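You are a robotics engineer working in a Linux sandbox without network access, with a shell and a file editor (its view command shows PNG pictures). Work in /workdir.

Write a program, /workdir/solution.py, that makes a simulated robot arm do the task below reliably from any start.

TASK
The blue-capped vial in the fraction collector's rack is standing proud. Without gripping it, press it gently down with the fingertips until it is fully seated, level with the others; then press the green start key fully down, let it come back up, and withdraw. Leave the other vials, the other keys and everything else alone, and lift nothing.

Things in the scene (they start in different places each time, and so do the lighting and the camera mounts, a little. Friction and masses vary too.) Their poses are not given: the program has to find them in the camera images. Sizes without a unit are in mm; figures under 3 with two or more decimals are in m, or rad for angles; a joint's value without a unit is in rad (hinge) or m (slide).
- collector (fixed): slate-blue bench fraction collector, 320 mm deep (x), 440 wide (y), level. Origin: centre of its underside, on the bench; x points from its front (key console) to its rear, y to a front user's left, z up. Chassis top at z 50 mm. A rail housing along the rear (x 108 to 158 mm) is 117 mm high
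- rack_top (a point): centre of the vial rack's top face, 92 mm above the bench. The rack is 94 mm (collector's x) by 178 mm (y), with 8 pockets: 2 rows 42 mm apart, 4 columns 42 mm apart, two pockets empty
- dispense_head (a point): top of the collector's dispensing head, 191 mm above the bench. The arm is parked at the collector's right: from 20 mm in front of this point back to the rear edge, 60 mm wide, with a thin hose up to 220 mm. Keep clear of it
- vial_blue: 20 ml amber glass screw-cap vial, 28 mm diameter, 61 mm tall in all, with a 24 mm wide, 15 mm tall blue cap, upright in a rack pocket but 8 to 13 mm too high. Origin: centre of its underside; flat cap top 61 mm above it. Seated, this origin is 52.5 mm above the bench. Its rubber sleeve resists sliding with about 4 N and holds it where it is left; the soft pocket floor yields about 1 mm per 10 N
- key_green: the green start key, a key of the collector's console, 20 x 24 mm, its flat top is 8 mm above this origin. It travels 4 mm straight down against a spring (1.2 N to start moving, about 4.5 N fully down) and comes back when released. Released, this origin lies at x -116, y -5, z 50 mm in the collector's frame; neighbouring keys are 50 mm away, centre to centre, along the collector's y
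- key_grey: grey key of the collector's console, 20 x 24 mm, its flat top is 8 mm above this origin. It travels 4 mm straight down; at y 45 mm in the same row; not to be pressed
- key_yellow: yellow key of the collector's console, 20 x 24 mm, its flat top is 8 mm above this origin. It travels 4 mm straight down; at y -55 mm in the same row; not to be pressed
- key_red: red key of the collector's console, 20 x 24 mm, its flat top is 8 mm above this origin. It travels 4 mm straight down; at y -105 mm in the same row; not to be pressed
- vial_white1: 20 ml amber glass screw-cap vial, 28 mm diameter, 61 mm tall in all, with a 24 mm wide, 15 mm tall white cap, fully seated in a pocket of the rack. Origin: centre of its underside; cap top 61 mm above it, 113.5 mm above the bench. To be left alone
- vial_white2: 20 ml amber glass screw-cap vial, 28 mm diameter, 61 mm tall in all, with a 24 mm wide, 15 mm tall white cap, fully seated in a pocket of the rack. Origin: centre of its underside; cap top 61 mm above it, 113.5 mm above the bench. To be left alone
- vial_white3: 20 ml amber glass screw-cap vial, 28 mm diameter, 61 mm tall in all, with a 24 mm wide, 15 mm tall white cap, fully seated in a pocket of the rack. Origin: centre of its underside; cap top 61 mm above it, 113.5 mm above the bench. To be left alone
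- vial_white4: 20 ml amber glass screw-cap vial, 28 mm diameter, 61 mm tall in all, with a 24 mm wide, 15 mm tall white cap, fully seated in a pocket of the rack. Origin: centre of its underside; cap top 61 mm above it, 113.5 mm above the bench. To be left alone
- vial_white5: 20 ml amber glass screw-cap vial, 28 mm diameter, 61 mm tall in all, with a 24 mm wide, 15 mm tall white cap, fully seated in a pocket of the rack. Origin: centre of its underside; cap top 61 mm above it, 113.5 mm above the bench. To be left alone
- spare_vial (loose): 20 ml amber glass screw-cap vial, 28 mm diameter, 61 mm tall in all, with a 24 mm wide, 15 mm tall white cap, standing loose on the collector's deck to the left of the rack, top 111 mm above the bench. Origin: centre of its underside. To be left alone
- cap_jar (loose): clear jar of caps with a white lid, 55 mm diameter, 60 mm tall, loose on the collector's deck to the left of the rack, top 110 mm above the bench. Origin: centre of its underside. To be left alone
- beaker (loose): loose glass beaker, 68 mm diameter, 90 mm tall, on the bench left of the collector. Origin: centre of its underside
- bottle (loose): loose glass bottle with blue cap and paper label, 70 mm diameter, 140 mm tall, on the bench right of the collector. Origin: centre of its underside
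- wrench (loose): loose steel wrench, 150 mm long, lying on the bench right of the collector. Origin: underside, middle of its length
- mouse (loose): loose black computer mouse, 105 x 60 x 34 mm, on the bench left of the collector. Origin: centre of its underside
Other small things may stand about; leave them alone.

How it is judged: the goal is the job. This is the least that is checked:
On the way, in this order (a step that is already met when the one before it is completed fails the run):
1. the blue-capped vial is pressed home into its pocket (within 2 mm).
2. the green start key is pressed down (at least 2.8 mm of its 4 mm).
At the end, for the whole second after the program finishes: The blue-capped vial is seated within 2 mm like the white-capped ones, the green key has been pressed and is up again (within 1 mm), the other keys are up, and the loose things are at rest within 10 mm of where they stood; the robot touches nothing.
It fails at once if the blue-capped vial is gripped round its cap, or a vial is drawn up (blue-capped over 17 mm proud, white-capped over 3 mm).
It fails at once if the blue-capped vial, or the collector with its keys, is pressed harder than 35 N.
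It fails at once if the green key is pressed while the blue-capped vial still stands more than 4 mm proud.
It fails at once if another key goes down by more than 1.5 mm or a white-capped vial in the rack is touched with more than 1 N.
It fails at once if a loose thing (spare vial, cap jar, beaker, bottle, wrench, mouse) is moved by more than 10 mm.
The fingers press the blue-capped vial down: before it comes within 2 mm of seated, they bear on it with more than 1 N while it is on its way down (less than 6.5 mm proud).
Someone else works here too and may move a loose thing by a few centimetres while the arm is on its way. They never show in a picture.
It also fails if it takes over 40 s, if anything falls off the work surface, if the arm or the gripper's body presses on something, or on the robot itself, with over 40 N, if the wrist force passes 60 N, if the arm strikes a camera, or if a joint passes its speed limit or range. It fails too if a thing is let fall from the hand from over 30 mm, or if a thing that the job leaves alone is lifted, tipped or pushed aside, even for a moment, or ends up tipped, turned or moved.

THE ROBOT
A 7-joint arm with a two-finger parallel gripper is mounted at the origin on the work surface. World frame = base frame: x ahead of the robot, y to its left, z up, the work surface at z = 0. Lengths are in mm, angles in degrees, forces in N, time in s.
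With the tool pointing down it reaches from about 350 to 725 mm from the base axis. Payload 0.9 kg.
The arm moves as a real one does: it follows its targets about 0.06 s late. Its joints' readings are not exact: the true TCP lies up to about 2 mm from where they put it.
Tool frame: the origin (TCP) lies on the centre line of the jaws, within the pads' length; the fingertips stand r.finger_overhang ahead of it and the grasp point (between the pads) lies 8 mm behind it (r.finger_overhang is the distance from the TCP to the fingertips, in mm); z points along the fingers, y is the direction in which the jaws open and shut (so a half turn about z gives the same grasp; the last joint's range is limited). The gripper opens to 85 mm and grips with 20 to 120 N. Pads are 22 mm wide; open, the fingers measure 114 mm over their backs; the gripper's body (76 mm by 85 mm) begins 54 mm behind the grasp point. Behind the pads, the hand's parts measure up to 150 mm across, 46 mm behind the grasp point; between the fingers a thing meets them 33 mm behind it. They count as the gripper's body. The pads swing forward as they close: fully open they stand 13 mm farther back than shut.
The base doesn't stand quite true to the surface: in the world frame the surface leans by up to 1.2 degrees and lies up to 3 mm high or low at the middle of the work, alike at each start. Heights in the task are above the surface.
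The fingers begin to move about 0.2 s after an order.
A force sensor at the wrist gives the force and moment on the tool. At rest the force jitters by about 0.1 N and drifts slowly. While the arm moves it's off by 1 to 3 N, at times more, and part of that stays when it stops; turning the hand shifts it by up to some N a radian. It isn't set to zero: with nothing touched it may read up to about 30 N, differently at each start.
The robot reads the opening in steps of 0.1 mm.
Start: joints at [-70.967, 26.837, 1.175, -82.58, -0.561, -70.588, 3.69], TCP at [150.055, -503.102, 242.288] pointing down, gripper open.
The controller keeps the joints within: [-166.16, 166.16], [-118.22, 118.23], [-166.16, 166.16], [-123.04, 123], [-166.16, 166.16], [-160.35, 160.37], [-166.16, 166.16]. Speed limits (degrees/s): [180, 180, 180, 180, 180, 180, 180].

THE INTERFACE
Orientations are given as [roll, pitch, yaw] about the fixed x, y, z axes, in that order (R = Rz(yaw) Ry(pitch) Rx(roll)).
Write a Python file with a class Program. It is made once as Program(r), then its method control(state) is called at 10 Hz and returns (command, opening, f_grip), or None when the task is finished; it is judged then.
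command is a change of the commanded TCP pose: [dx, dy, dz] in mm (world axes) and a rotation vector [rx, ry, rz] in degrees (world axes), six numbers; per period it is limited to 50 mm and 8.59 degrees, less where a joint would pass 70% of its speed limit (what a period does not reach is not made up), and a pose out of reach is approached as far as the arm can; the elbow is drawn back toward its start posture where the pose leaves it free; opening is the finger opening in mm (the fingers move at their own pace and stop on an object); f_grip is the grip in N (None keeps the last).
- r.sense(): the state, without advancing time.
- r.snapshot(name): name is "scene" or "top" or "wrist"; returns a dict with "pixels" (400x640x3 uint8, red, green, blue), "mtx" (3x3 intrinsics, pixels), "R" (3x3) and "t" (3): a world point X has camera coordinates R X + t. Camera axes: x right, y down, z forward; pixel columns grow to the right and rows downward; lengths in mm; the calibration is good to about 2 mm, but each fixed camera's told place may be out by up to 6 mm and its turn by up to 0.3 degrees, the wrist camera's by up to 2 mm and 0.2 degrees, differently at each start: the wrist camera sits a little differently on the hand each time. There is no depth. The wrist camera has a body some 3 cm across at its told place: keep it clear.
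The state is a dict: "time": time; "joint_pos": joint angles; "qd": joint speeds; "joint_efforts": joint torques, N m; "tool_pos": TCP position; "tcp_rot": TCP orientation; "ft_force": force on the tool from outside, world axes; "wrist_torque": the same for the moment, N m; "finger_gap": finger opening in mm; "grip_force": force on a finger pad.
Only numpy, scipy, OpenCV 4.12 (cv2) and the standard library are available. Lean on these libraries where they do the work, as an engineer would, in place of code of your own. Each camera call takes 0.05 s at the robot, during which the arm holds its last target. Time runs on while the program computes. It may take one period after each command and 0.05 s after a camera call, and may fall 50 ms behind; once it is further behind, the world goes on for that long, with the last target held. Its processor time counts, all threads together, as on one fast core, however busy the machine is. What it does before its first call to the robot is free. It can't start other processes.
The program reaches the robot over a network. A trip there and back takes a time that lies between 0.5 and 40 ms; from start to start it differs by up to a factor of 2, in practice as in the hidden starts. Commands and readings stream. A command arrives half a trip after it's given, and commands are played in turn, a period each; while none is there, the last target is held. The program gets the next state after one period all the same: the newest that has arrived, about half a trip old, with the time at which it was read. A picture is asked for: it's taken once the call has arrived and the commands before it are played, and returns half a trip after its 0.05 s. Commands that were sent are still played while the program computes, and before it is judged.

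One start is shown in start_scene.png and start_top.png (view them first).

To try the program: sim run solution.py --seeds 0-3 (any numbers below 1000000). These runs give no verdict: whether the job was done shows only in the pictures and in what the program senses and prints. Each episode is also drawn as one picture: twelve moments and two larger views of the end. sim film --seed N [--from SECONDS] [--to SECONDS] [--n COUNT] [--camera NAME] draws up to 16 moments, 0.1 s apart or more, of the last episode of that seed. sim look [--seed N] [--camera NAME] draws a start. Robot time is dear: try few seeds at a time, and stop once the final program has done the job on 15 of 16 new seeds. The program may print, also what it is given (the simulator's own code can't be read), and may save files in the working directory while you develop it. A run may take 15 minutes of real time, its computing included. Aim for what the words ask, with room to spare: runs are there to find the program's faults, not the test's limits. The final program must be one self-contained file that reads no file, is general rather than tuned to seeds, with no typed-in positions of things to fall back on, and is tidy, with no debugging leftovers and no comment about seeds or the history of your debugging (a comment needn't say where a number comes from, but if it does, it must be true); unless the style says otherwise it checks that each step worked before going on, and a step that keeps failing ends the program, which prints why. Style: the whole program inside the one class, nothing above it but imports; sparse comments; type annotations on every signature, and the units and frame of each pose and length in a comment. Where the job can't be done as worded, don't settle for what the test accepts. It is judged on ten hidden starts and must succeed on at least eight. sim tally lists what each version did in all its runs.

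View /workdir/start_scene.png

View /workdir/start_top.png

```bash
cd /workdir; ls -la; sim --help; sim run --help; sim look --help; sim film --help; python3 -c "import cv2,scipy,numpy;print(cv2.__version__,scipy.__version__,numpy.__version__)"; nproc
```

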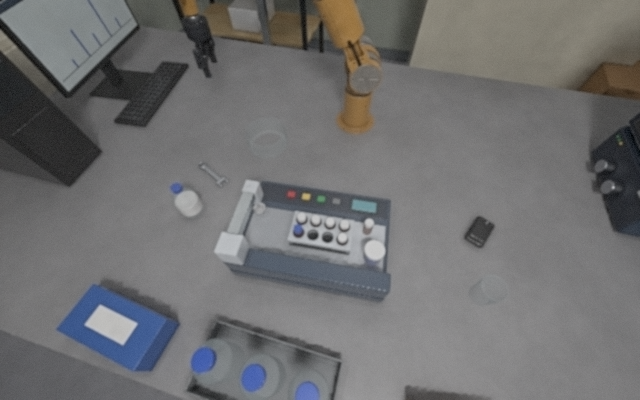

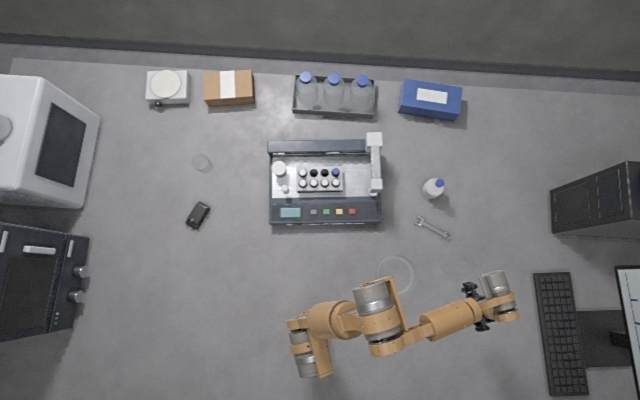

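```text
total 636
drwxr-xr-x  3 agent agent   4096 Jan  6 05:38 .
drwxr-xr-x 23 root  root    4096 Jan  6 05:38 ..
drwxr-xr-x  2 agent agent   4096 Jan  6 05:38 pics
-rw-r--r--  1 agent agent 324773 Jan  1  1970 start_scene.png
-rw-r--r--  1 agent agent 309269 Jan  1  1970 start_top.png
usage: sim [-h] {run,look,film,tally} ...

positional arguments:
  {run,look,film,tally}

options:
  -h, --help            show this help message and exit
usage: sim run [-h] [--seeds SEEDS] [--film] program

positional arguments:
  program

options:
  -h, --help     show this help message and exit
  --seeds SEEDS
  --film
usage: sim look [-h] [--seed SEED] [--camera CAMERA]

options:
  -h, --help       show this help message and exit
  --seed SEED
  --camera CAMERA
usage: sim film [-h] [--seed SEED] [--from START] [--to STOP] [--n N]
                [--camera CAMERA]

options:
  -h, --help       show this help message and exit
  --seed SEED
  --from START
  --to STOP
  --n N
  --camera CAMERA
4.12.0 1.16.1 2.3.5
4
```

```bash
cd /workdir; for s in 1 2 3 4 5 6; do sim look --seed $s --camera top; done; sim look --seed 1 --camera wrist; sim look --seed 1; ls pics; sim tally
```

```text
picture: /workdir/pics/look_1.png
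picture: /workdir/pics/look_2.png
picture: /workdir/pics/look_3.png
picture: /workdir/pics/look_4.png
picture: /workdir/pics/look_5.png
picture: /workdir/pics/look_6.png
picture: /workdir/pics/look_7.png
picture: /workdir/pics/look_8.png
look_1.png
look_2.png
look_3.png
look_4.png
look_5.png
look_6.png
look_7.png
look_8.png
no runs yet
```

```bash
cd /workdir; python3 -c "
import cv2,numpy as np
I=[cv2.imread(f'pics/look_{i}.png') for i in range(1,9)]
print([i.shape for i in I])
I=[cv2.resize(i,(640,400)) for i in I]
cv2.imwrite('pics/m.png',np.vstack([np.hstack(I[k:k+2]) for k in range(0,8,2)]))"
```

View /workdir/pics/m.png

```text
[(400, 640, 3), (400, 640, 3), (400, 640, 3), (400, 640, 3), (400, 640, 3), (400, 640, 3), (400, 640, 3), (400, 640, 3)]
```

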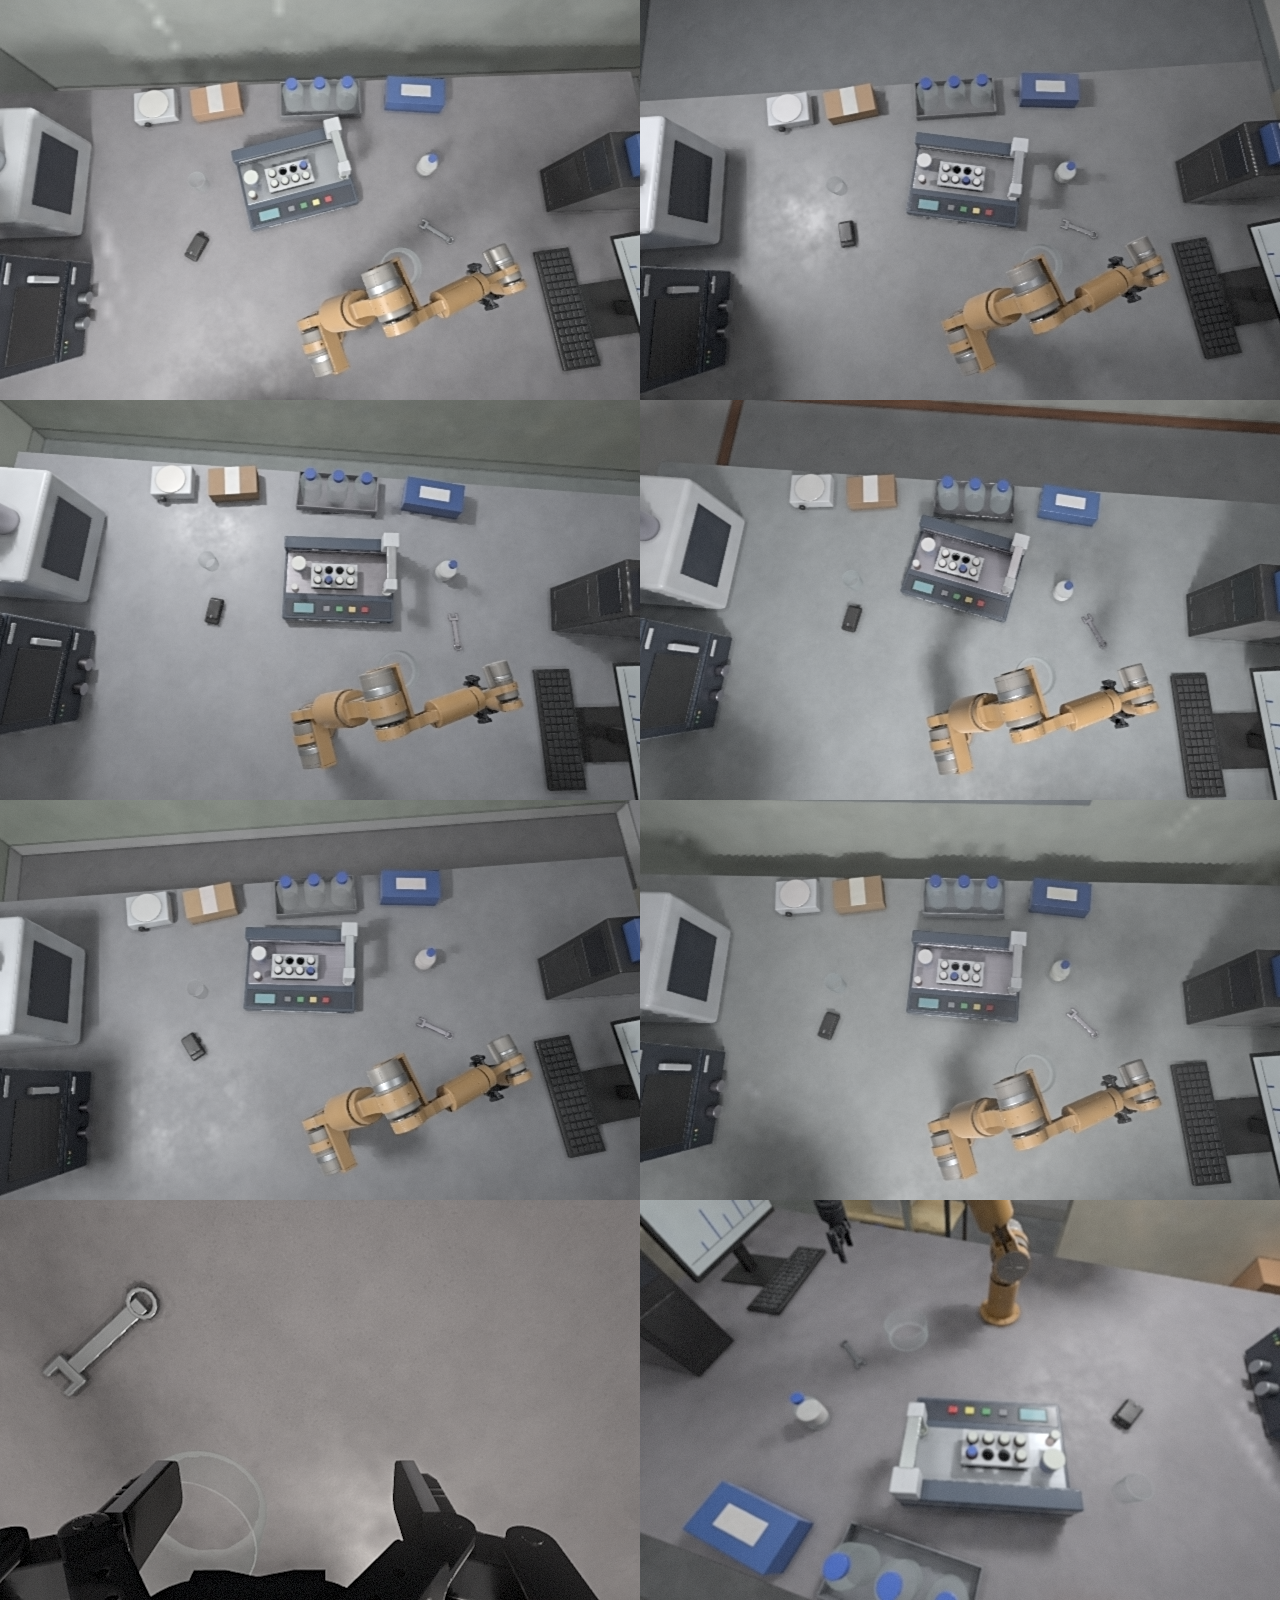

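```bash
cd /workdir; mkdir -p dev; cat > dev/p0.py <<'E'
import numpy as np, pickle, time
from scipy.spatial.transform import Rotation as Ro
class Program:
    def __init__(s,r):
        s.r=r
    def control(s,st):
        np.set_printoptions(precision=3,suppress=True)
        print(st, s.r.finger_overhang)
        d={n:s.r.snapshot(n) for n in('top','scene','wrist')}
        for n,c in d.items():
            R=np.array(c['R']);t=np.array(c['t']);print(n,list(c),c['mtx'],-R.T@t,R)
        T=Ro.from_euler('xyz',st['tcp_rot'],degrees=True).as_matrix()
        print('cam in tool',T.T@(-R.T@t-st['tool_pos']),T.T@R.T)
        pickle.dump(d,open('dev/start_%d.pkl'%int(abs(d['top']['t'][0])*1000),'wb'))
        return None
E
sim run dev/p0.py --seeds 1; ls dev
```

```text
seed 1: ran (1.45 s)
  peaks (forces smoothed over 0.04 s; joint_speed as a share of its limit): {'wrist_N': 0.06, 'joint_speed': 0.0}
  printed:
    {'time': 0.0, 'joint_pos': array([-70.966,  26.875,   1.178, -82.628,  -0.555, -70.588,   3.69 ]), 'qd': array([-0.087, -0.014,  0.081,  0.113,  0.078,  0.02 ,  0.031]), 'joint_efforts': array([ -0.125, -27.564,  -0.969,   8.24 ,  -0.48 ,   0.003,   0.012]), 'tool_pos': array([ 150.003, -502.763,  241.674]), 'tcp_rot': array([-179.996,    0.085,  -73.391]), 'ft_force': array([ 1.118, -7.315, -3.294]), 'wrist_torque': array([ 0.021, -0.014,  0.022]), 'grip_force': 0.0, 'finger_gap': 85.384} 11.0
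    top ['pixels', 'mtx', 'R', 't'] [[389.908   0.    326.812]
     [  0.    389.908 192.519]
     [  0.      0.      1.   ]] [ 161.916  -23.674 1558.   ] [[-0.035 -0.999 -0.008]
     [-0.971  0.036 -0.234]
     [ 0.235  0.    -0.972]]
    scene ['pixels', 'mtx', 'R', 't'] [[274.067   0.    320.322]
     [  0.    274.067 197.608]
     [  0.      0.      1.   ]] [865.213  92.242 782.244] [[-0.285  0.959  0.002]
     [ 0.831  0.248 -0.498]
     [-0.478 -0.14  -0.867]]
    wrist ['pixels', 'mtx', 'R', 't'] [[358.716   0.    326.05 ]
     [  0.    358.716 197.857]
     [  0.      0.      1.   ]] [ 155.538 -576.39   372.224] [[-0.959 -0.285  0.   ]
     [-0.273  0.919  0.285]
     [-0.081  0.273 -0.959]]
    cam in tool [  71.943   15.732 -130.658] [[-0.001 -0.959 -0.283]
     [ 1.    -0.001  0.   ]
     [-0.    -0.283  0.959]]
1 run
p0.py
start_4866.pkl
```

```bash
cd /workdir; cat > dev/a.py <<'E'
import cv2,numpy as np
fs=[f'pics/look_{i}.png' for i in range(1,7)]+['start_top.png']
out=[]
for f in fs:
    I=cv2.imread(f); c=I[110:240,220:400]; out.append(cv2.resize(c,None,fx=3,fy=3,interpolation=cv2.INTER_CUBIC))
    h=cv2.cvtColor(I,cv2.COLOR_BGR2HSV)
    print(f)
    for n,(h0,dh) in dict(g=(68,16),y=(24,10),r=(0,9),b=(114,10)).items():
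        d=np.abs((h[...,0].astype(int)-h0+90)%180-90)
        m=((d<=dh)&(h[...,1]>70)&(h[...,2]>60)).astype(np.uint8)
        k,l,s,ce=cv2.connectedComponentsWithStats(m)
        for i in range(1,k):
            if 5<s[i,4]<90 and 220<ce[i,0]<400 and 140<ce[i,1]<240: print('  ',n,s[i,4],ce[i].round(1),np.median(h[l==i],0))
out.append(out[0]*0);out.append(out[0]*0)
cv2.imwrite('pics/m.png',np.vstack([np.hstack(out[k:k+3]) for k in (0,3,6)]))
E
python3 dev/a.py
```

View /workdir/pics/m.png

```text
pics/look_1.png
   r 37 [327.9 198.8] [178.  83. 181.]
   b 32 [303. 164.] [113.   83.5 182. ]
pics/look_2.png
   r 36 [348.8 212.2] [177.   81.5 134. ]
   b 34 [325.9 179.7] [114.   90.5 136. ]
pics/look_3.png
   r 38 [364.7 209.4] [177.   81.5 145. ]
   b 27 [328.8 178.8] [113.  86. 145.]
pics/look_4.png
   r 34 [340.  202.9] [178.  82. 139.]
   b 22 [322.3 167. ] [113.   85.5 147. ]
pics/look_5.png
   r 38 [325.8 199.7] [177.  83. 137.]
   b 40 [310.  170.2] [113.   92.  146.5]
pics/look_6.png
   r 11 [349.4 207.1] [178.  76. 128.]
   b 21 [314.2 174.7] [114.  84. 147.]
start_top.png
   r 34 [351.9 211.1] [178.   80.  155.5]
   b 10 [335.5 170.2] [114.5  74.  169. ]
```

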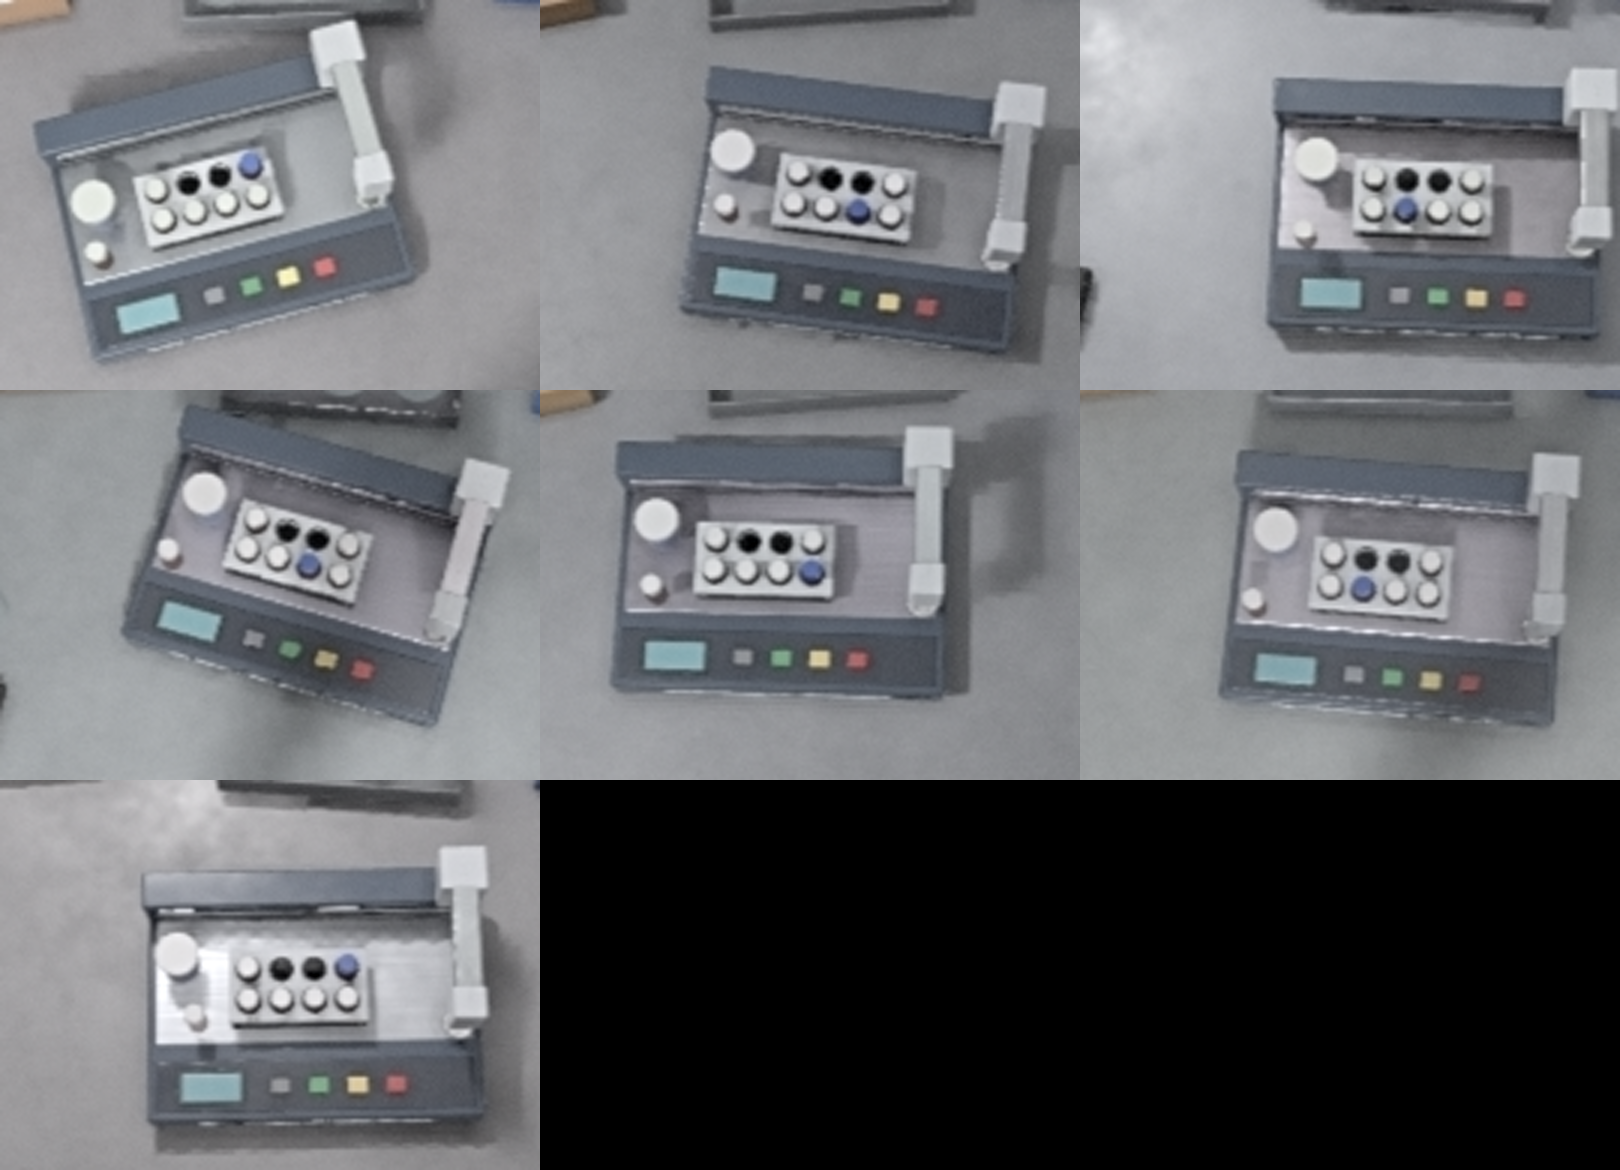

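```bash
cd /workdir; cat > dev/p1.py <<'E'
import numpy as np, pickle, time, cv2
from scipy import ndimage
from scipy.spatial.transform import Rotation as Ro
def rect(c,centre,half,res):
    K=np.array(c['mtx']);R=np.array(c['R']);t=np.array(c['t'])
    o=np.array(centre,float)-[half,half,0]
    H=K@np.column_stack([R[:,0]*res,R[:,1]*res,R@o+t])
    n=int(2*half/res)+1
    return cv2.warpPerspective(c['pixels'],H,(n,n),flags=cv2.INTER_LINEAR|cv2.WARP_INVERSE_MAP).astype(np.float32),o
def keys(c):
    res=4
    I,o=rect(c,[0,0,58],800,res)
    D=cv2.GaussianBlur(I,(0,0),5/res)-cv2.GaussianBlur(I,(0,0),18/res)
    r,g,b=cv2.split(D)
    P=[]
    for m in (g-np.maximum(r,b),np.minimum(r,g)-b,r-np.maximum(g,b)):
        v,u=np.nonzero((m==cv2.dilate(m,np.ones((7,7))))&(m>4))
        P.append((np.c_[u,v]*res+o[:2],m[v,u]))
    best=[]
    for G,sg in zip(*P[0]):
        for R,sr in zip(*P[2]):
            if abs(np.linalg.norm(G-R)-100)<10:
                d=np.linalg.norm(P[1][0]-(G+R)/2,axis=1);i=d.argmin()
                if d[i]<9: best.append((min(sg,sr,P[1][1][i]),G,R))
    best.sort(key=lambda a:-a[0]);print(best)
    return best[0][1:]
class Program:
    def __init__(s,r):
        s.r=r;s.g=s.run();s.log=[]
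    def control(s,st):
        s.st=st
        c=next(s.g,None)
        return None if c is None else (c,0.,20.)
    def move(s,p,yaw,v=300):
        p=np.array(p,float);p0,y0=s.p.copy(),s.yaw
        n=int(np.ceil(max(np.linalg.norm(p-p0)/v,abs(yaw-y0)/45,.5)*10))
        for k in range(1,n+1):
            a=.5-.5*np.cos(np.pi*k/n);q=p0+a*(p-p0);y=y0+a*(yaw-y0)
            c=[*(q-s.p),0,0,y-s.yaw];s.p,s.yaw=q,y
            yield c
        for k in range(5):
            yield [0]*6
            print(round(s.st['time'],2),s.st['tool_pos']-s.p,s.st['tcp_rot'],s.st['ft_force'],s.st['finger_gap'])
        print(s.st['joint_pos'])
    def snap(s,n):
        c=s.r.snapshot(n);c['st']=s.r.sense();c['name']=n;s.log.append(c);return c
    def run(s):
        np.set_printoptions(precision=2,suppress=True)
        s.p=np.array(s.st['tool_pos']);s.yaw=s.st['tcp_rot'][2]
        keys(s.snap('scene'))
        G,R=keys(s.snap('top'))
        ey=(G-R)/np.linalg.norm(G-R);ex=np.array([ey[1],-ey[0]]);yaw=np.degrees(np.arctan2(ex[1],ex[0]))
        yield from s.move([380,-380,300],-45)
        for x,y,z in[(70,30,260),(70,50,180),(20,50,180),(120,50,180),(-55,15,150)]:
            yield from s.move([*(G+x*ex+y*ey),z],yaw,200)
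            s.snap('wrist')
        s.snap('scene')
        pickle.dump(s.log,open('dev/v_%d.pkl'%int(abs(s.log[1]['t'][0])*1000),'wb'))
E
python3 -c "
import sys,pickle;sys.path.insert(0,'dev');import p1
d=pickle.load(open('dev/start_4866.pkl','rb'));p1.keys(d['top']);p1.keys(d['scene'])" && sim run dev/p1.py --seeds 1-2; ls dev
```

```text
[(np.float32(21.340569), array([476.,  72.]), array([500., -28.]))]
[(np.float32(26.196838), array([488.,  60.]), array([512., -36.]))]
seed 1: ran (10.81 s)
  peaks (forces smoothed over 0.04 s; joint_speed as a share of its limit): {'wrist_N': 1.78, 'joint_speed': 0.35}
  printed:
    [(np.float32(26.29715), array([488.,  60.]), array([512., -36.]))]
    [(np.float32(21.231628), array([476.,  72.]), array([500., -28.]))]
    1.1 [1.07 1.33 1.69] [-179.93   -0.13  -44.84] [ 3.17 -5.   -3.24] 0.0
    1.2 [-0.1   0.16  1.04] [179.95  -0.03 -44.95] [ 2.76 -5.04 -3.39] 0.0
    1.3 [-1.06 -1.03  0.91] [179.84  -0.02 -45.05] [ 2.73 -5.29 -3.02] 0.0
    1.4 [-0.68 -0.85  0.78] [179.91  -0.01 -45.05] [ 2.9  -5.13 -2.95] 0.0
    1.5 [-0.35 -0.63  0.69] [179.95  -0.01 -45.02] [ 2.84 -5.31 -3.16] 0.0
    [-48.34  25.1   10.18 -74.98  -4.42 -80.3    6.7 ]
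    4.3 [ 0.31 -0.66  0.74] [179.85  -0.04  13.59] [ 2.3   0.22 -3.3 ] 0.0
    4.4 [ 0.18 -0.89  0.8 ] [179.9   -0.02  13.52] [ 2.17  0.13 -3.29] 0.0
    4.5 [ 0.13 -0.81  0.79] [179.93  -0.02  13.5 ] [ 2.3   0.27 -3.13] 0.0
    4.6 [ 0.06 -0.65  0.72] [179.96  -0.    13.5 ] [ 2.41  0.14 -3.51] 0.0
    4.7 [ 0.03 -0.54  0.68] [179.97   0.01  13.5 ] [ 2.08  0.04 -3.48] 0.0
    [  4.89  27.09  16.56 -78.88  -7.74 -75.15   8.24]
    5.35 [0.13 0.02 0.27] [-179.99    0.09   13.54] [ 2.65  0.33 -3.34] 0.0
    5.45 [-0.26 -0.54  0.23] [179.98   0.1   13.46] [ 2.35  0.03 -3.27] 0.0
    5.55 [-0.75 -0.86  0.18] [179.98   0.12  13.46] [ 2.49  0.13 -3.1 ] 0.0
    5.65 [-0.79 -0.8   0.53] [179.98   0.08  13.47] [ 2.32  0.18 -3.43] 0.0
    5.75 [-0.36 -0.6   0.87] [179.99   0.01  13.48] [ 2.41  0.4  -3.13] 0.0
    [ 10.45  31.4   10.94 -85.76  -6.36 -63.47   9.21]
    6.4 [ 0.42 -0.21  0.24] [-180.      0.03   13.49] [ 2.22  0.19 -2.98] 0.0
    6.5 [ 0.04 -0.29  0.24] [-180.      0.03   13.5 ] [ 2.49  0.11 -3.32] 0.0
    6.6 [-0.39 -0.48  0.28] [180.     0.05  13.5 ] [ 2.62  0.33 -3.46] 0.0
    6.7 [-0.82 -0.65  0.32] [179.99   0.07  13.49] [ 2.23  0.02 -3.33] 0.0
    6.8 [-0.56 -0.56  0.81] [179.99  -0.    13.49] [ 2.41  0.37 -3.69] 0.0
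    [ 13.45  26.29   6.29 -94.59  -3.24 -59.3    7.29]
    7.46 [ 0.93  1.31 -0.07] [-179.9    -0.14   13.53] [ 2.87  0.08 -3.24] 0.0
    7.56 [ 0.46  1.13 -0.06] [-179.91   -0.04   13.53] [ 2.1  -0.02 -3.45] 0.0
    7.66 [ 0.36  0.92 -0.04] [-179.93   -0.02   13.56] [ 1.87  0.18 -3.15] 0.0
    7.76 [ 0.48 -0.72  0.06] [179.96   0.01  13.5 ] [ 2.48 -0.25 -2.85] 0.0
    7.86 [ 0.37 -1.69  0.1 ] [179.94   0.04  13.42] [ 2.51  0.05 -3.22] 0.0
    [ 12.69  38.03   7.71 -73.86  -5.16 -68.49   7.29]
    9.01 [ 0.11 -0.58  1.11] [179.99   0.01  13.47] [ 2.29  0.16 -3.63] 0.0
    9.11 [ 0.03 -0.32  1.16] [-180.     -0.03   13.51] [ 2.58  0.03 -3.28] 0.0
    9.21 [-0.17 -0.34  1.22] [-180.     -0.04   13.51] [ 2.4   0.09 -3.22] 0.0
    9.31 [-0.36 -0.41  1.28] [-180.     -0.05   13.5 ] [ 2.48  0.3  -3.36] 0.0
    9.41 [-0.6  -0.47  1.22] [-180.     -0.03   13.5 ] [ 2.45  0.34 -3.24] 0.0
    [  14.45   21.72   -0.75 -108.61    0.37  -49.63    0.04]
seed 2: ran (10.31 s)
  peaks (forces smoothed over 0.04 s; joint_speed as a share of its limit): {'wrist_N': 1.78, 'joint_speed': 0.31}
  printed:
    [(np.float32(25.030907), array([464., -16.]), array([ 444., -112.]))]
    [(np.float32(17.550804), array([468., -20.]), array([ 448., -120.]))]
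    1.1 [1.05 1.32 1.69] [-179.93   -0.13  -44.84] [  0.47  -1.77 -10.66] 0.0
    1.2 [-0.08  0.18  1.03] [179.95  -0.03 -44.95] [ -0.55  -1.98 -10.89] 0.0
    1.3 [-1.07 -1.04  0.91] [179.84  -0.02 -45.05] [ -0.2   -1.92 -10.86] 0.0
    1.4 [-0.68 -0.84  0.78] [179.91  -0.01 -45.05] [  0.14  -1.73 -10.97] 0.0
    1.5 [-0.35 -0.63  0.7 ] [179.95  -0.01 -45.03] [  0.23  -1.99 -11.12] 0.0
    [-48.34  25.1   10.18 -74.98  -4.42 -80.29   6.7 ]
    3.7 [0.21 0.02 0.76] [179.9   -0.06 -11.21] [ -0.36  -1.18 -10.67] 0.0
    3.8 [ 0.04 -0.9   0.81] [179.9   -0.05 -11.32] [ -0.43  -0.88 -10.63] 0.0
    3.9 [ 0.04 -0.85  0.79] [179.94  -0.04 -11.34] [ -0.52  -0.88 -10.72] 0.0
    4.0 [ 0.04 -0.67  0.71] [179.96  -0.02 -11.33] [ -0.42  -0.73 -10.67] 0.0
    4.1 [ 0.05 -0.53  0.66] [179.98  -0.01 -11.32] [ -0.39  -1.01 -10.79] 0.0
    [ -6.17  26.47  13.7  -79.74  -6.32 -74.53  19.18]
    4.75 [ 0.25 -0.09  0.26] [179.97   0.08 -11.24] [ -0.01  -0.73 -11.15] 0.0
    4.85 [-0.15 -0.52  0.25] [179.96   0.08 -11.36] [ -0.09  -0.83 -11.16] 0.0
    4.95 [-0.57 -0.67  0.24] [179.96   0.09 -11.35] [ -0.3   -0.79 -11.04] 0.0
    5.05 [-1.   -0.62  0.26] [179.95   0.11 -11.34] [ -0.45  -0.8  -11.05] 0.0
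    5.15 [-0.69 -0.52  0.78] [179.97   0.03 -11.33] [ -0.41  -1.04 -10.93] 0.0
    [ -1.22  31.27   9.13 -85.99  -5.31 -63.21  20.36]
    5.81 [ 0.34 -0.04  0.28] [180.     0.03 -11.28] [ -0.48  -0.81 -10.62] 0.0
    5.91 [ 0.03 -0.33  0.32] [179.99   0.03 -11.35] [ -0.23  -0.91 -10.63] 0.0
    6.01 [-0.36 -0.54  0.35] [179.98   0.04 -11.35] [ -0.47  -0.87 -10.7 ] 0.0
    6.11 [-0.72 -0.54  0.4 ] [179.98   0.05 -11.34] [ -0.39  -0.79 -10.89] 0.0
    6.21 [-0.75 -0.51  0.65] [179.99   0.02 -11.33] [ -0.42  -0.81 -10.91] 0.0
    [  2.63  26.29   5.13 -94.65  -2.65 -59.19  19.95]
    6.96 [0.8  0.43 0.33] [-179.92   -0.1   -11.39] [ -0.05  -0.59 -11.02] 0.0
    7.06 [0.43 0.39 0.33] [-179.94   -0.03  -11.33] [ -0.52  -0.81 -11.04] 0.0
    7.16 [0.32 0.39 0.34] [-179.95   -0.01  -11.27] [ -0.74  -0.85 -10.94] 0.0
    7.26 [0.23 0.37 0.34] [-179.96    0.    -11.22] [ -0.67  -0.79 -10.95] 0.0
    7.36 [ 0.08 -0.63  0.42] [179.97   0.   -11.26] [ -0.7   -0.49 -10.86] 0.0
    [ -0.45  37.63   6.63 -74.56  -4.39 -68.06  17.74]
    8.51 [ 0.21 -0.56  0.72] [179.97   0.04 -11.31] [ -0.2   -1.02 -11.32] 0.0
    8.61 [ 0.17 -0.48  0.77] [179.99   0.01 -11.31] [ -0.08  -1.1  -11.13] 0.0
    8.71 [-0.01 -0.49  0.84] [180.    -0.01 -11.32] [ -0.11  -1.03 -11.17] 0.0
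    8.81 [-0.21 -0.46  0.9 ] [-180.     -0.01  -11.32] [  0.03  -1.3  -10.95] 0.0
    8.91 [-0.42 -0.43  0.96] [-180.     -0.01  -11.32] [ -0.12  -0.93 -11.03] 0.0
    [   5.74   21.01   -1.32 -109.87    0.63  -49.12   15.44]
seed 1 drawn, picture: /workdir/pics/film_3_1.png
seed 2 drawn, picture: /workdir/pics/film_3_2.png
2 run
a.py
p0.py
p1.py
start_4866.pkl
v_282.pkl
v_4866.pkl
```

```bash
cd /workdir; python3 -c "
import cv2,numpy as np,pickle
L=[pickle.load(open(f'dev/v_{i}.pkl','rb')) for i in (4866,282)]
cv2.imwrite('pics/m.png',np.hstack([np.vstack([c['pixels'][...,::-1] for c in l[2:7]]) for l in L]))"
```

View /workdir/pics/m.png

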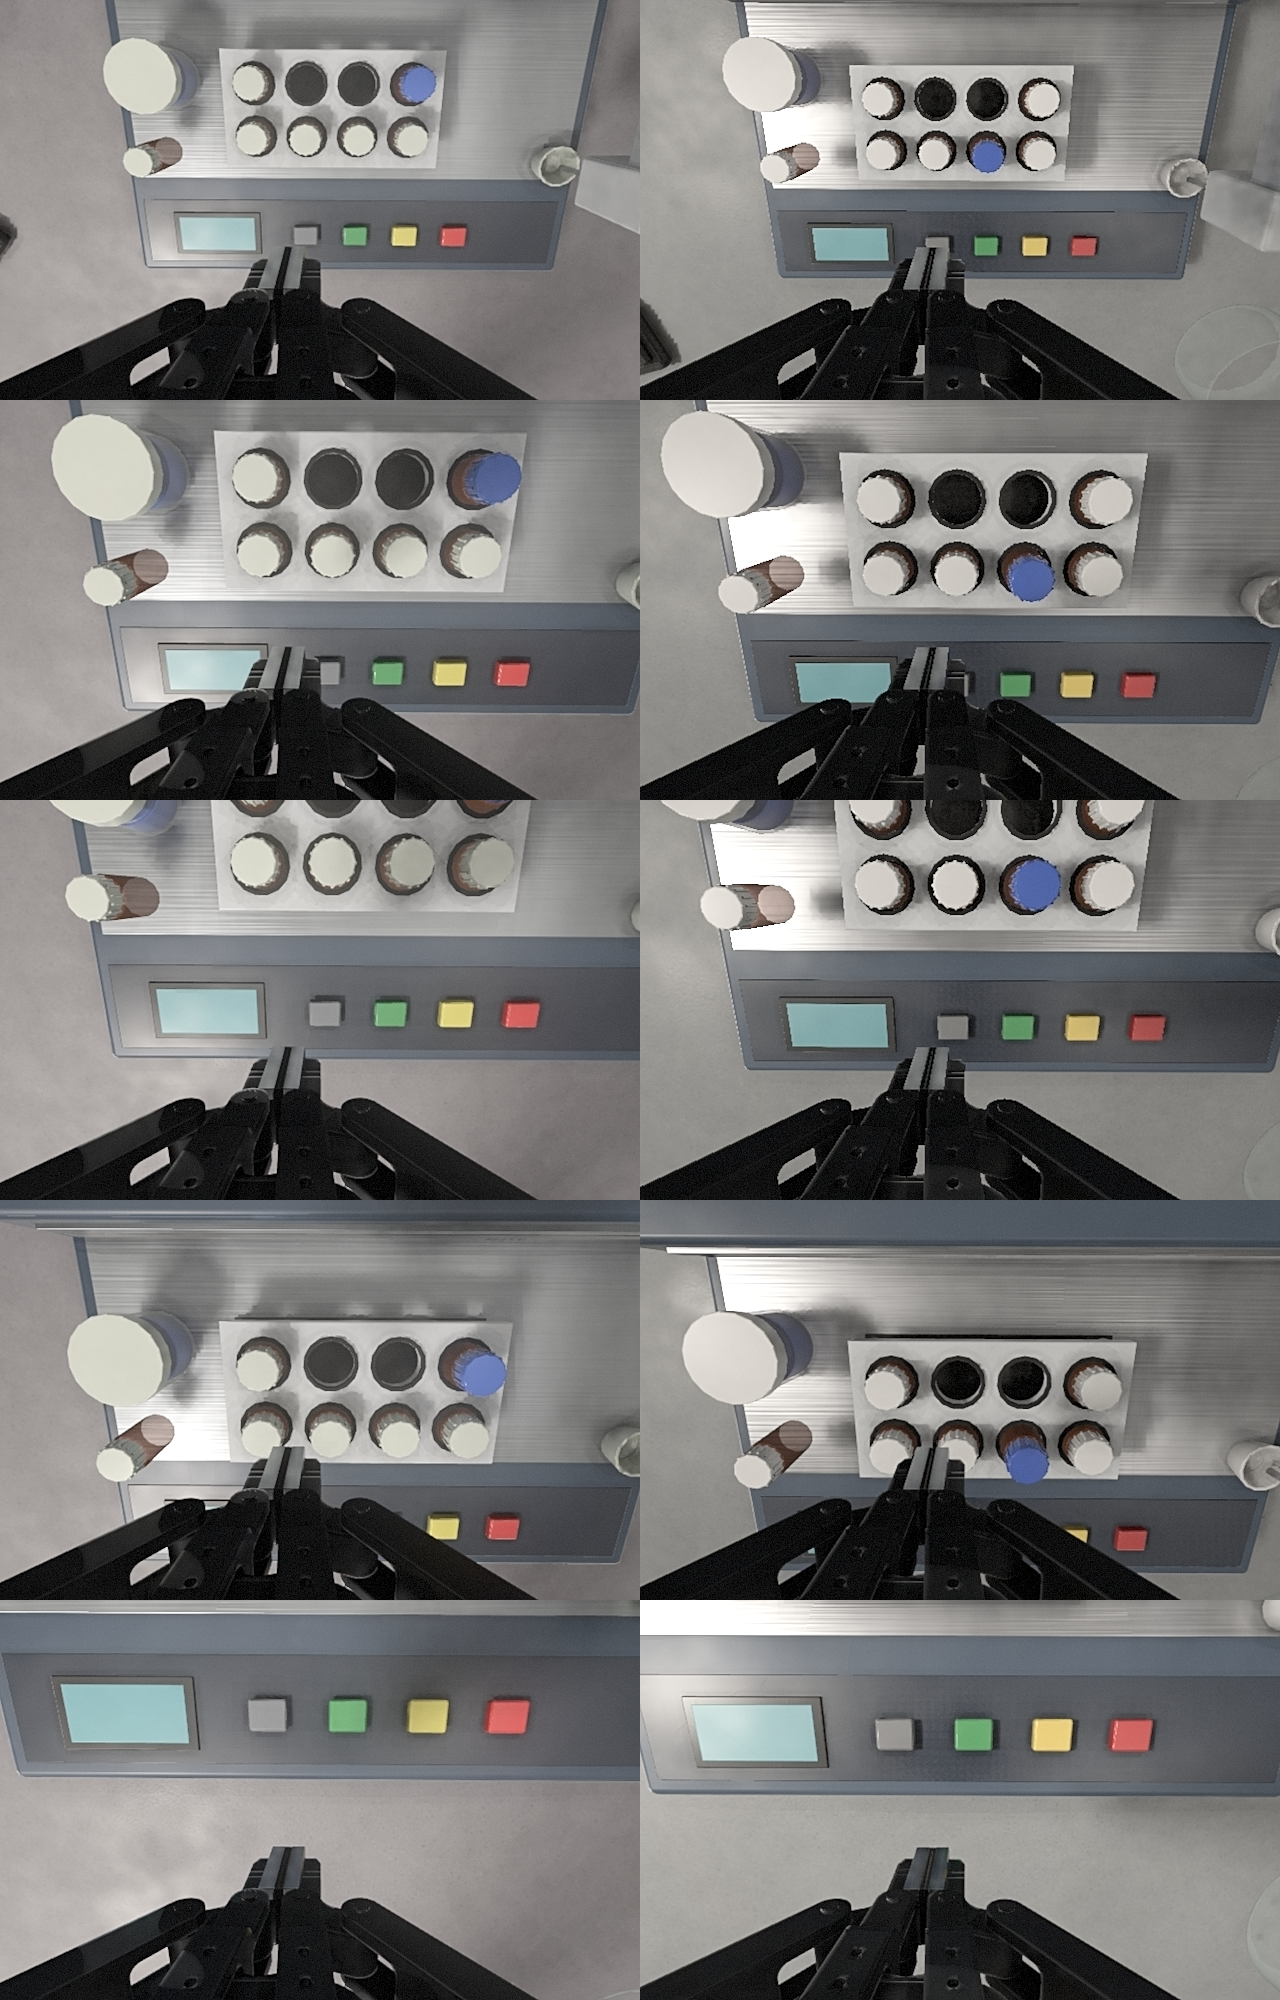

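```bash
cd /workdir; cat > solution.py <<'E'
from collections.abc import Generator
from typing import Any

import cv2
import numpy as np
from scipy.spatial.transform import Rotation


class Program:
    """Seats the blue-capped vial with shut fingertips, then presses the green key.

    Units: mm, degrees, N, s. Points are in the world frame unless a comment says otherwise.
    Steps are generators that yield one command per control period.
    """

    PERIOD = 0.1  # s
    GRIP = 20.0  # N

    # Heights above the bench, mm
    KEY_TOP = 58.0
    RACK_TOP = 92.0
    SEATED_TOP = 113.5
    PROUD_TOP = 126.5

    # TCP heights, world z, mm
    TRAVEL_Z = 280.0
    RACK_VIEW_Z = 190.0
    KEY_VIEW_Z = 160.0

    # Sizes, mm
    KEY_PITCH = 50.0
    KEY_SIZE = 24.7  # diameter of a disc of the key's area
    CAP_SIZE = 24.0
    POCKET_SIZE = 33.0

    # From the green key to the deck's middle, and the deck's half extents: collector axes, mm
    DECK_OFFSET = (130.0, 25.0, 0.0)
    DECK_HALF = (85.0, 160.0)

    def __init__(self, r: Any) -> None:
        self.r = r
        self.state = r.sense()
        self.target = np.array(self.state["tool_pos"], float)  # commanded TCP, world, mm
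        self.yaw = float(self.state["tcp_rot"][2])  # commanded tool yaw, world, degrees
        self.heading = 0.0  # collector's yaw, world, degrees
        self.steps = self.run()

    def control(self, state: dict) -> tuple[np.ndarray, float, float] | None:
        self.state = state
        command = next(self.steps, None)
        return None if command is None else (command, 0.0, self.GRIP)

    # The job

    def run(self) -> Generator:
        try:
            key = yield from self.find_console()
            key, cap = yield from self.survey(key)
            yield from self.seat_vial(cap)
            yield from self.press_key(key)
            print("Done: vial seated, green key pressed and released.")
        except RuntimeError as error:
            print(f"Stopped: {error}.")
        yield from self.rise(self.TRAVEL_Z)
        yield from self.wait(0.3)

    def find_console(self) -> Generator:
        """Returns the green key's top (world, mm) as a fixed camera sees it."""
        for camera in ("top", "scene") * 2:
            # The area searched is the arm's reach around its base, mm.
            row = self.key_row(self.r.snapshot(camera), np.array([0.0, 0.0, self.KEY_TOP]), 780.0)
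            if row is not None:
                key, self.heading = row
                return key
            yield from self.wait(0.2)
        raise RuntimeError("no fixed camera shows the console's keys")

    def survey(self, key: np.ndarray) -> Generator:
        """Returns the tops of the green key and the blue cap (world, mm) from the wrist camera."""
        yield from self.rise(self.TRAVEL_Z)
        for offset in ((10.0, 10.0), (-15.0, 50.0), (25.0, -30.0)):  # collector axes, mm
            view = yield from self.look(key + self.axes() @ self.DECK_OFFSET, offset, self.TRAVEL_Z)
            row = self.key_row(view, key, 160.0)
            if row is None:
                continue
            key, self.heading = row
            deck = key + self.axes() @ self.DECK_OFFSET
            deck[2] = self.PROUD_TOP
            cap = self.patch(view, "blue", deck, self.DECK_HALF, self.CAP_SIZE)
            if cap is not None:
                return key, cap.mean(axis=0)
        raise RuntimeError("the wrist camera does not show both the keys and the blue cap")

    def seat_vial(self, cap: np.ndarray) -> Generator:
        cap = yield from self.centre("blue", cap, self.CAP_SIZE, self.RACK_VIEW_Z)
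        yield from self.look(cap, (20, 0), self.RACK_VIEW_Z)
        yield from self.look(cap, (20, 80), self.RACK_VIEW_Z)
        yield from self.press(cap, 9.0, 32.0, 6.0, 10.0)
        yield from self.rise(self.RACK_VIEW_Z - 30)
        yield from self.look(cap, (20, 0), self.RACK_VIEW_Z)
        yield from self.look(cap, (20, 80), self.RACK_VIEW_Z)
        self.cap = cap

    def press_key(self, key: np.ndarray) -> Generator:
        key = yield from self.centre("green", key, self.KEY_SIZE, self.KEY_VIEW_Z)
        yield from self.press(key, 9.0, 22.0, 4.0, 8.0)
        for _ in range(20):
            yield self.step(self.target + [0, 0, 0.4], self.yaw)
        self.key = key

    # Motion

    def axes(self) -> np.ndarray:
        """The rotation from collector axes to world axes."""
        return Rotation.from_euler("z", self.heading, degrees=True).as_matrix()

    def step(self, target: np.ndarray, yaw: float) -> np.ndarray:
        """The command that sets the TCP's target (world, mm) and yaw (world, degrees)."""
        command = np.r_[target - self.target, 0.0, 0.0, yaw - self.yaw]
        self.target, self.yaw = target, yaw
        return command

    def move(self, goal: np.ndarray, yaw: float) -> Generator:
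        """A smooth straight move of the TCP to goal (world, mm) and yaw (world, degrees)."""
        start, start_yaw = self.target, self.yaw
        duration = 0.35 + max(np.linalg.norm(goal - start) / 300.0, abs(yaw - start_yaw) / 50.0)
        count = int(np.ceil(duration / self.PERIOD))
        for share in 0.5 - 0.5 * np.cos(np.linspace(0.0, np.pi, count + 1)[1:]):
            yield self.step(start + share * (goal - start), start_yaw + share * (yaw - start_yaw))

    def rise(self, z: float) -> Generator:
        """Takes the TCP straight up to z (world, mm)."""
        yield from self.move(np.r_[self.target[:2], z], self.yaw)

    def wait(self, seconds: float) -> Generator:
        """Holds still; returns the mean upward force read meanwhile (N)."""
        forces = []
        for _ in range(round(seconds / self.PERIOD)):
            yield np.zeros(6)
            forces.append(self.state["ft_force"][2])
        return float(np.mean(forces))

    def look(self, point: np.ndarray, offset: tuple[float, float], z: float) -> Generator:
        """Returns a wrist picture taken from above point (world, mm) plus offset
        (collector axes, mm), with the TCP at z (world, mm)."""
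        if not hasattr(self, "mount"):
            view = self.r.snapshot("wrist"); state = self.r.sense()
            self.mount = Rotation.from_euler("z", -self.yaw, degrees=True).apply(self.eye(view) - state["tool_pos"])
        goal = point + self.axes() @ (np.r_[offset, 0.0] - self.mount)
        yield from self.move(np.r_[goal[:2], z], self.heading)
        yield from self.wait(0.3)
        return self.r.snapshot("wrist")

    def centre(self, colour: str, point: np.ndarray, size: float, z: float) -> Generator:
        for offset in ((0.0, 0.0), (20.0, 20.0), (20.0, -20.0)):  # collector axes, mm
            view = yield from self.look(point, offset, z)
            found = self.patch(view, colour, point, (35.0, 35.0), size)
            if found is not None:
                return found.mean(axis=0)
        raise RuntimeError(f"the {colour} target cannot be made out from close by")

    def press(self, top: np.ndarray, clearance: float, depth: float, speed: float, force: float) -> Generator:
        hover = top + [0.0, 0.0, self.r.finger_overhang + clearance]
        yield from self.move(hover + [0, 0, 20], self.heading)
        yield from self.move(hover, self.heading)
        yield from self.wait(0.3)
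        zero = yield from self.wait(0.4)
        while self.state["ft_force"][2] - zero < force and self.target[2] > hover[2] - depth:
            load = self.state["ft_force"][2] - zero
            rate = speed * np.clip(1.0 - load / (1.3 * force), 0.2, 1.0)
            yield self.step(self.target - [0, 0, rate * self.PERIOD], self.yaw)
        yield from self.wait(0.6)
        self.r.snapshot("wrist")

    # Vision

    @staticmethod
    def eye(view: dict) -> np.ndarray:
        """The camera's position (world, mm)."""
        return -np.asarray(view["R"]).T @ view["t"]

    def rectify(self, view: dict, centre: np.ndarray, half: tuple[float, float],
                scale: float) -> tuple[np.ndarray, np.ndarray]:
        """Redraws a view on the level plane around centre (world, mm), out to half (collector
        axes, mm), at scale mm per pixel. Also returns the map from (column, row, 1) to world mm."""
        axes = self.axes()[:, :2]
        to_world = np.column_stack([axes * scale, centre - axes @ half])
        to_camera = view["R"] @ to_world
        to_camera[:, 2] += view["t"]
        size = tuple(int(2 * extent / scale) + 1 for extent in half)
        image = cv2.warpPerspective(view["pixels"], view["mtx"] @ to_camera, size,
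                                    flags=cv2.INTER_LINEAR | cv2.WARP_INVERSE_MAP,
                                    borderValue=(128, 128, 128))
        return image.astype(np.float32), to_world

    @staticmethod
    def tint(image: np.ndarray, colour: str) -> np.ndarray:
        red, green, blue = cv2.split(image)
        if colour == "blue":
            return blue - (red + green) / 2
        if colour == "green":
            return green - np.maximum(red, blue)
        if colour == "yellow":
            return np.minimum(red, green) - blue
        if colour == "red":
            return red - np.maximum(green, blue)
        return 255.0 - image.max(axis=2)

    @staticmethod
    def spots(tint: np.ndarray, pixels: float) -> np.ndarray:
        """The response to spots about that many pixels across."""
        inner, outer = int(0.7 * pixels) | 1, int(2.0 * pixels) | 1
        smooth = cv2.GaussianBlur(tint, (0, 0), pixels / 8)
        return cv2.blur(smooth, (inner, inner)) - cv2.blur(smooth, (outer, outer))

    def key_row(self, view: dict, centre: np.ndarray, half: float) -> tuple[np.ndarray, float] | None:
        """Finds the green, yellow and red keys within half (mm) of centre (world, mm).
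        Returns the green key's top (world, mm) and the collector's yaw (world, degrees)."""
        scale = half / 220.0  # mm per pixel
        image, to_world = self.rectify(view, centre, (half, half), scale)
        window = np.ones((int(self.KEY_SIZE / scale) | 1,) * 2, np.uint8)
        peaks = []
        for colour in ("green", "yellow", "red"):
            response = self.spots(self.tint(image, colour), self.KEY_SIZE / scale)
            found = np.argwhere((response == cv2.dilate(response, window)) & (response > 5.0))
            peaks.append([(to_world @ [u, v, 1.0], response[v, u]) for v, u in found])
        best, row = 0.0, None
        for green, green_score in peaks[0]:
            for red, red_score in peaks[2]:
                left = green - red
                if abs(np.linalg.norm(left) - 2 * self.KEY_PITCH) > 10.0:
                    continue
                for yellow, yellow_score in peaks[1]:
                    score = min(green_score, yellow_score, red_score)
                    if score > best and np.linalg.norm(yellow - (green + red) / 2) < 9.0:
                        best, row = score, (green, float(np.degrees(np.arctan2(-left[0], left[1]))))
        return row

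    def patch(self, view: dict, colour: str, centre: np.ndarray, half: tuple[float, float],
              size: float) -> np.ndarray | None:
        """The points (world, mm) of the strongest spot of a colour within half (collector axes,
        mm) of centre (world, mm), on its level; None unless it is about size (mm) across."""
        scale = max(half) / 200.0  # mm per pixel
        image, to_world = self.rectify(view, centre, half, scale)
        tint = self.tint(image, colour)
        _, contrast, _, (u, v) = cv2.minMaxLoc(self.spots(tint, size / scale))
        rows, columns = np.indices(tint.shape)
        distance = np.hypot(columns - u, rows - v) * scale / size
        core = distance < 0.35
        level = (np.median(tint[core]) + np.median(tint[(distance > 0.6) & (distance < 0.75)])) / 2
        _, labels = cv2.connectedComponents((tint > level).astype(np.uint8))
        spot = labels == np.bincount(labels[core]).argmax()
        diameter = 2 * scale * np.sqrt(spot.sum() / np.pi)
        if contrast < 8.0 or not 0.8 < diameter / size < 1.3:
            return None
        return np.column_stack([columns[spot], rows[spot], np.ones(spot.sum())]) @ to_world.T
E
cat > dev/tail.py <<'E'


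import pickle
_Base = Program
class _R:
    def __init__(s, r): s.r = r; s.views = []; s.finger_overhang = r.finger_overhang
    def sense(s): return s.r.sense()
    def snapshot(s, n):
        c = s.r.snapshot(n); s.views.append(dict(c, name=n, st=s.r.sense())); return c
class Program(_Base):
    def __init__(s, r):
        s._log = []; super().__init__(_R(r))
    def control(s, st):
        c = super().control(st)
        s._log.append([st['time'], *st['tool_pos'], *s.target, *st['ft_force'], *st['wrist_torque']])
        if c is None:
            top = [v for v in s.r.views if v['name'] == 'top'][0]
            n = 'dev/r_%d.pkl' % int(abs(top['t'][0]) * 1000); print(n)
            pickle.dump(dict(log=np.array(s._log), views=s.r.views, heading=s.heading, cap=getattr(s,'cap',None), key=getattr(s,'key',None)), open(n, 'wb'))
        return c
E
cat > dev/t.py <<'E'
import sys,pickle,time,numpy as np;sys.path.insert(0,'.')
from solution import Program
np.set_printoptions(precision=2,suppress=True)
for i in (4866,282):
    L=pickle.load(open(f'dev/v_{i}.pkl','rb'));p=Program.__new__(Program);p.heading=0
    for v in L[:2]:
        t=time.process_time();row=p.key_row(v,np.array([0,0,58.]),780);print(row,time.process_time()-t)
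    key,p.heading=row
    key,p.heading=p.key_row(L[2],key,160);print(key,p.heading)
    d=key+p.axes()@p.DECK_OFFSET;d[2]=124
    for v in L[2:7]:
        t=time.process_time()
        a=p.patch(v,'blue',d,p.DECK_HALF,24);b=p.patch(v,'green',key,(35,35),24.7);c=p.patch(v,'black',np.r_[d[:2],92],(50,100),33)
        print([None if x is None else x.mean(0) for x in (a,b,c)],time.process_time()-t)
E
python3 dev/t.py && cat solution.py dev/tail.py > dev/d.py && sim run dev/d.py --seeds 1-2
```

```text
(array([489.27,  60.27,  58.  ]), 12.528807709151495) 0.029205213000000008
(array([478.64,  70.91,  58.  ]), 12.094757077012218) 0.019463204999999872
[483.51  58.57  58.  ] 12.94352134856582
[array([631.12,  56.  , 124.  ]), array([483.34,  58.43,  58.  ]), array([622.58,  94.75,  92.  ])] 0.03348045399999999
[array([631.02,  57.89, 124.  ]), array([484.15,  59.27,  58.  ]), array([613.5 , 135.62,  92.  ])] 0.03165542499999985
[None, array([483.18,  59.36,  58.  ]), None] 0.030684353000000053
[array([633.03,  57.8 , 124.  ]), None, array([614.04, 135.51,  92.  ])] 0.030048117999999846
[None, array([481.56,  58.88,  58.  ]), None] 0.028894344999999877
(array([464.45, -14.18,  58.  ]), -12.094757077012094) 0.014747630999999872
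(array([468.  , -21.27,  58.  ]), -12.528807709151495) 0.01520307200000004
[460.51 -24.82  58.  ] -12.10123520231808
[array([560.86, -40.96, 124.  ]), array([460.28, -24.61,  58.  ]), array([609.54,  -8.85,  92.  ])] 0.03656604800000007
[array([562.1 , -39.92, 124.  ]), array([461.45, -24.05,  58.  ]), array([609.94,  -8.56,  92.  ])] 0.031113053000000113
[array([560.46, -39.7 , 124.  ]), array([460.48, -23.69,  58.  ]), array([595.89, -47.45,  92.  ])] 0.02677435199999989
[array([563.19, -40.02, 124.  ]), None, array([611.01,  -8.78,  92.  ])] 0.03121010599999985
[None, array([458.51, -23.88,  58.  ]), None] 0.030340393000000132
seed 1: ran (30.86 s)
  peaks (forces smoothed over 0.04 s; joint_speed as a share of its limit): {'wrist_N': 11.45, 'joint_speed': 0.28}
  printed:
    Done: vial seated, green key pressed and released.
    dev/r_4866.pkl
seed 2: ran (30.36 s)
  peaks (forces smoothed over 0.04 s; joint_speed as a share of its limit): {'wrist_N': 10.7, 'joint_speed': 0.26}
  printed:
    Done: vial seated, green key pressed and released.
    dev/r_282.pkl
seed 1 drawn, picture: /workdir/pics/film_5_1.png
seed 2 drawn, picture: /workdir/pics/film_5_2.png
2 run
```

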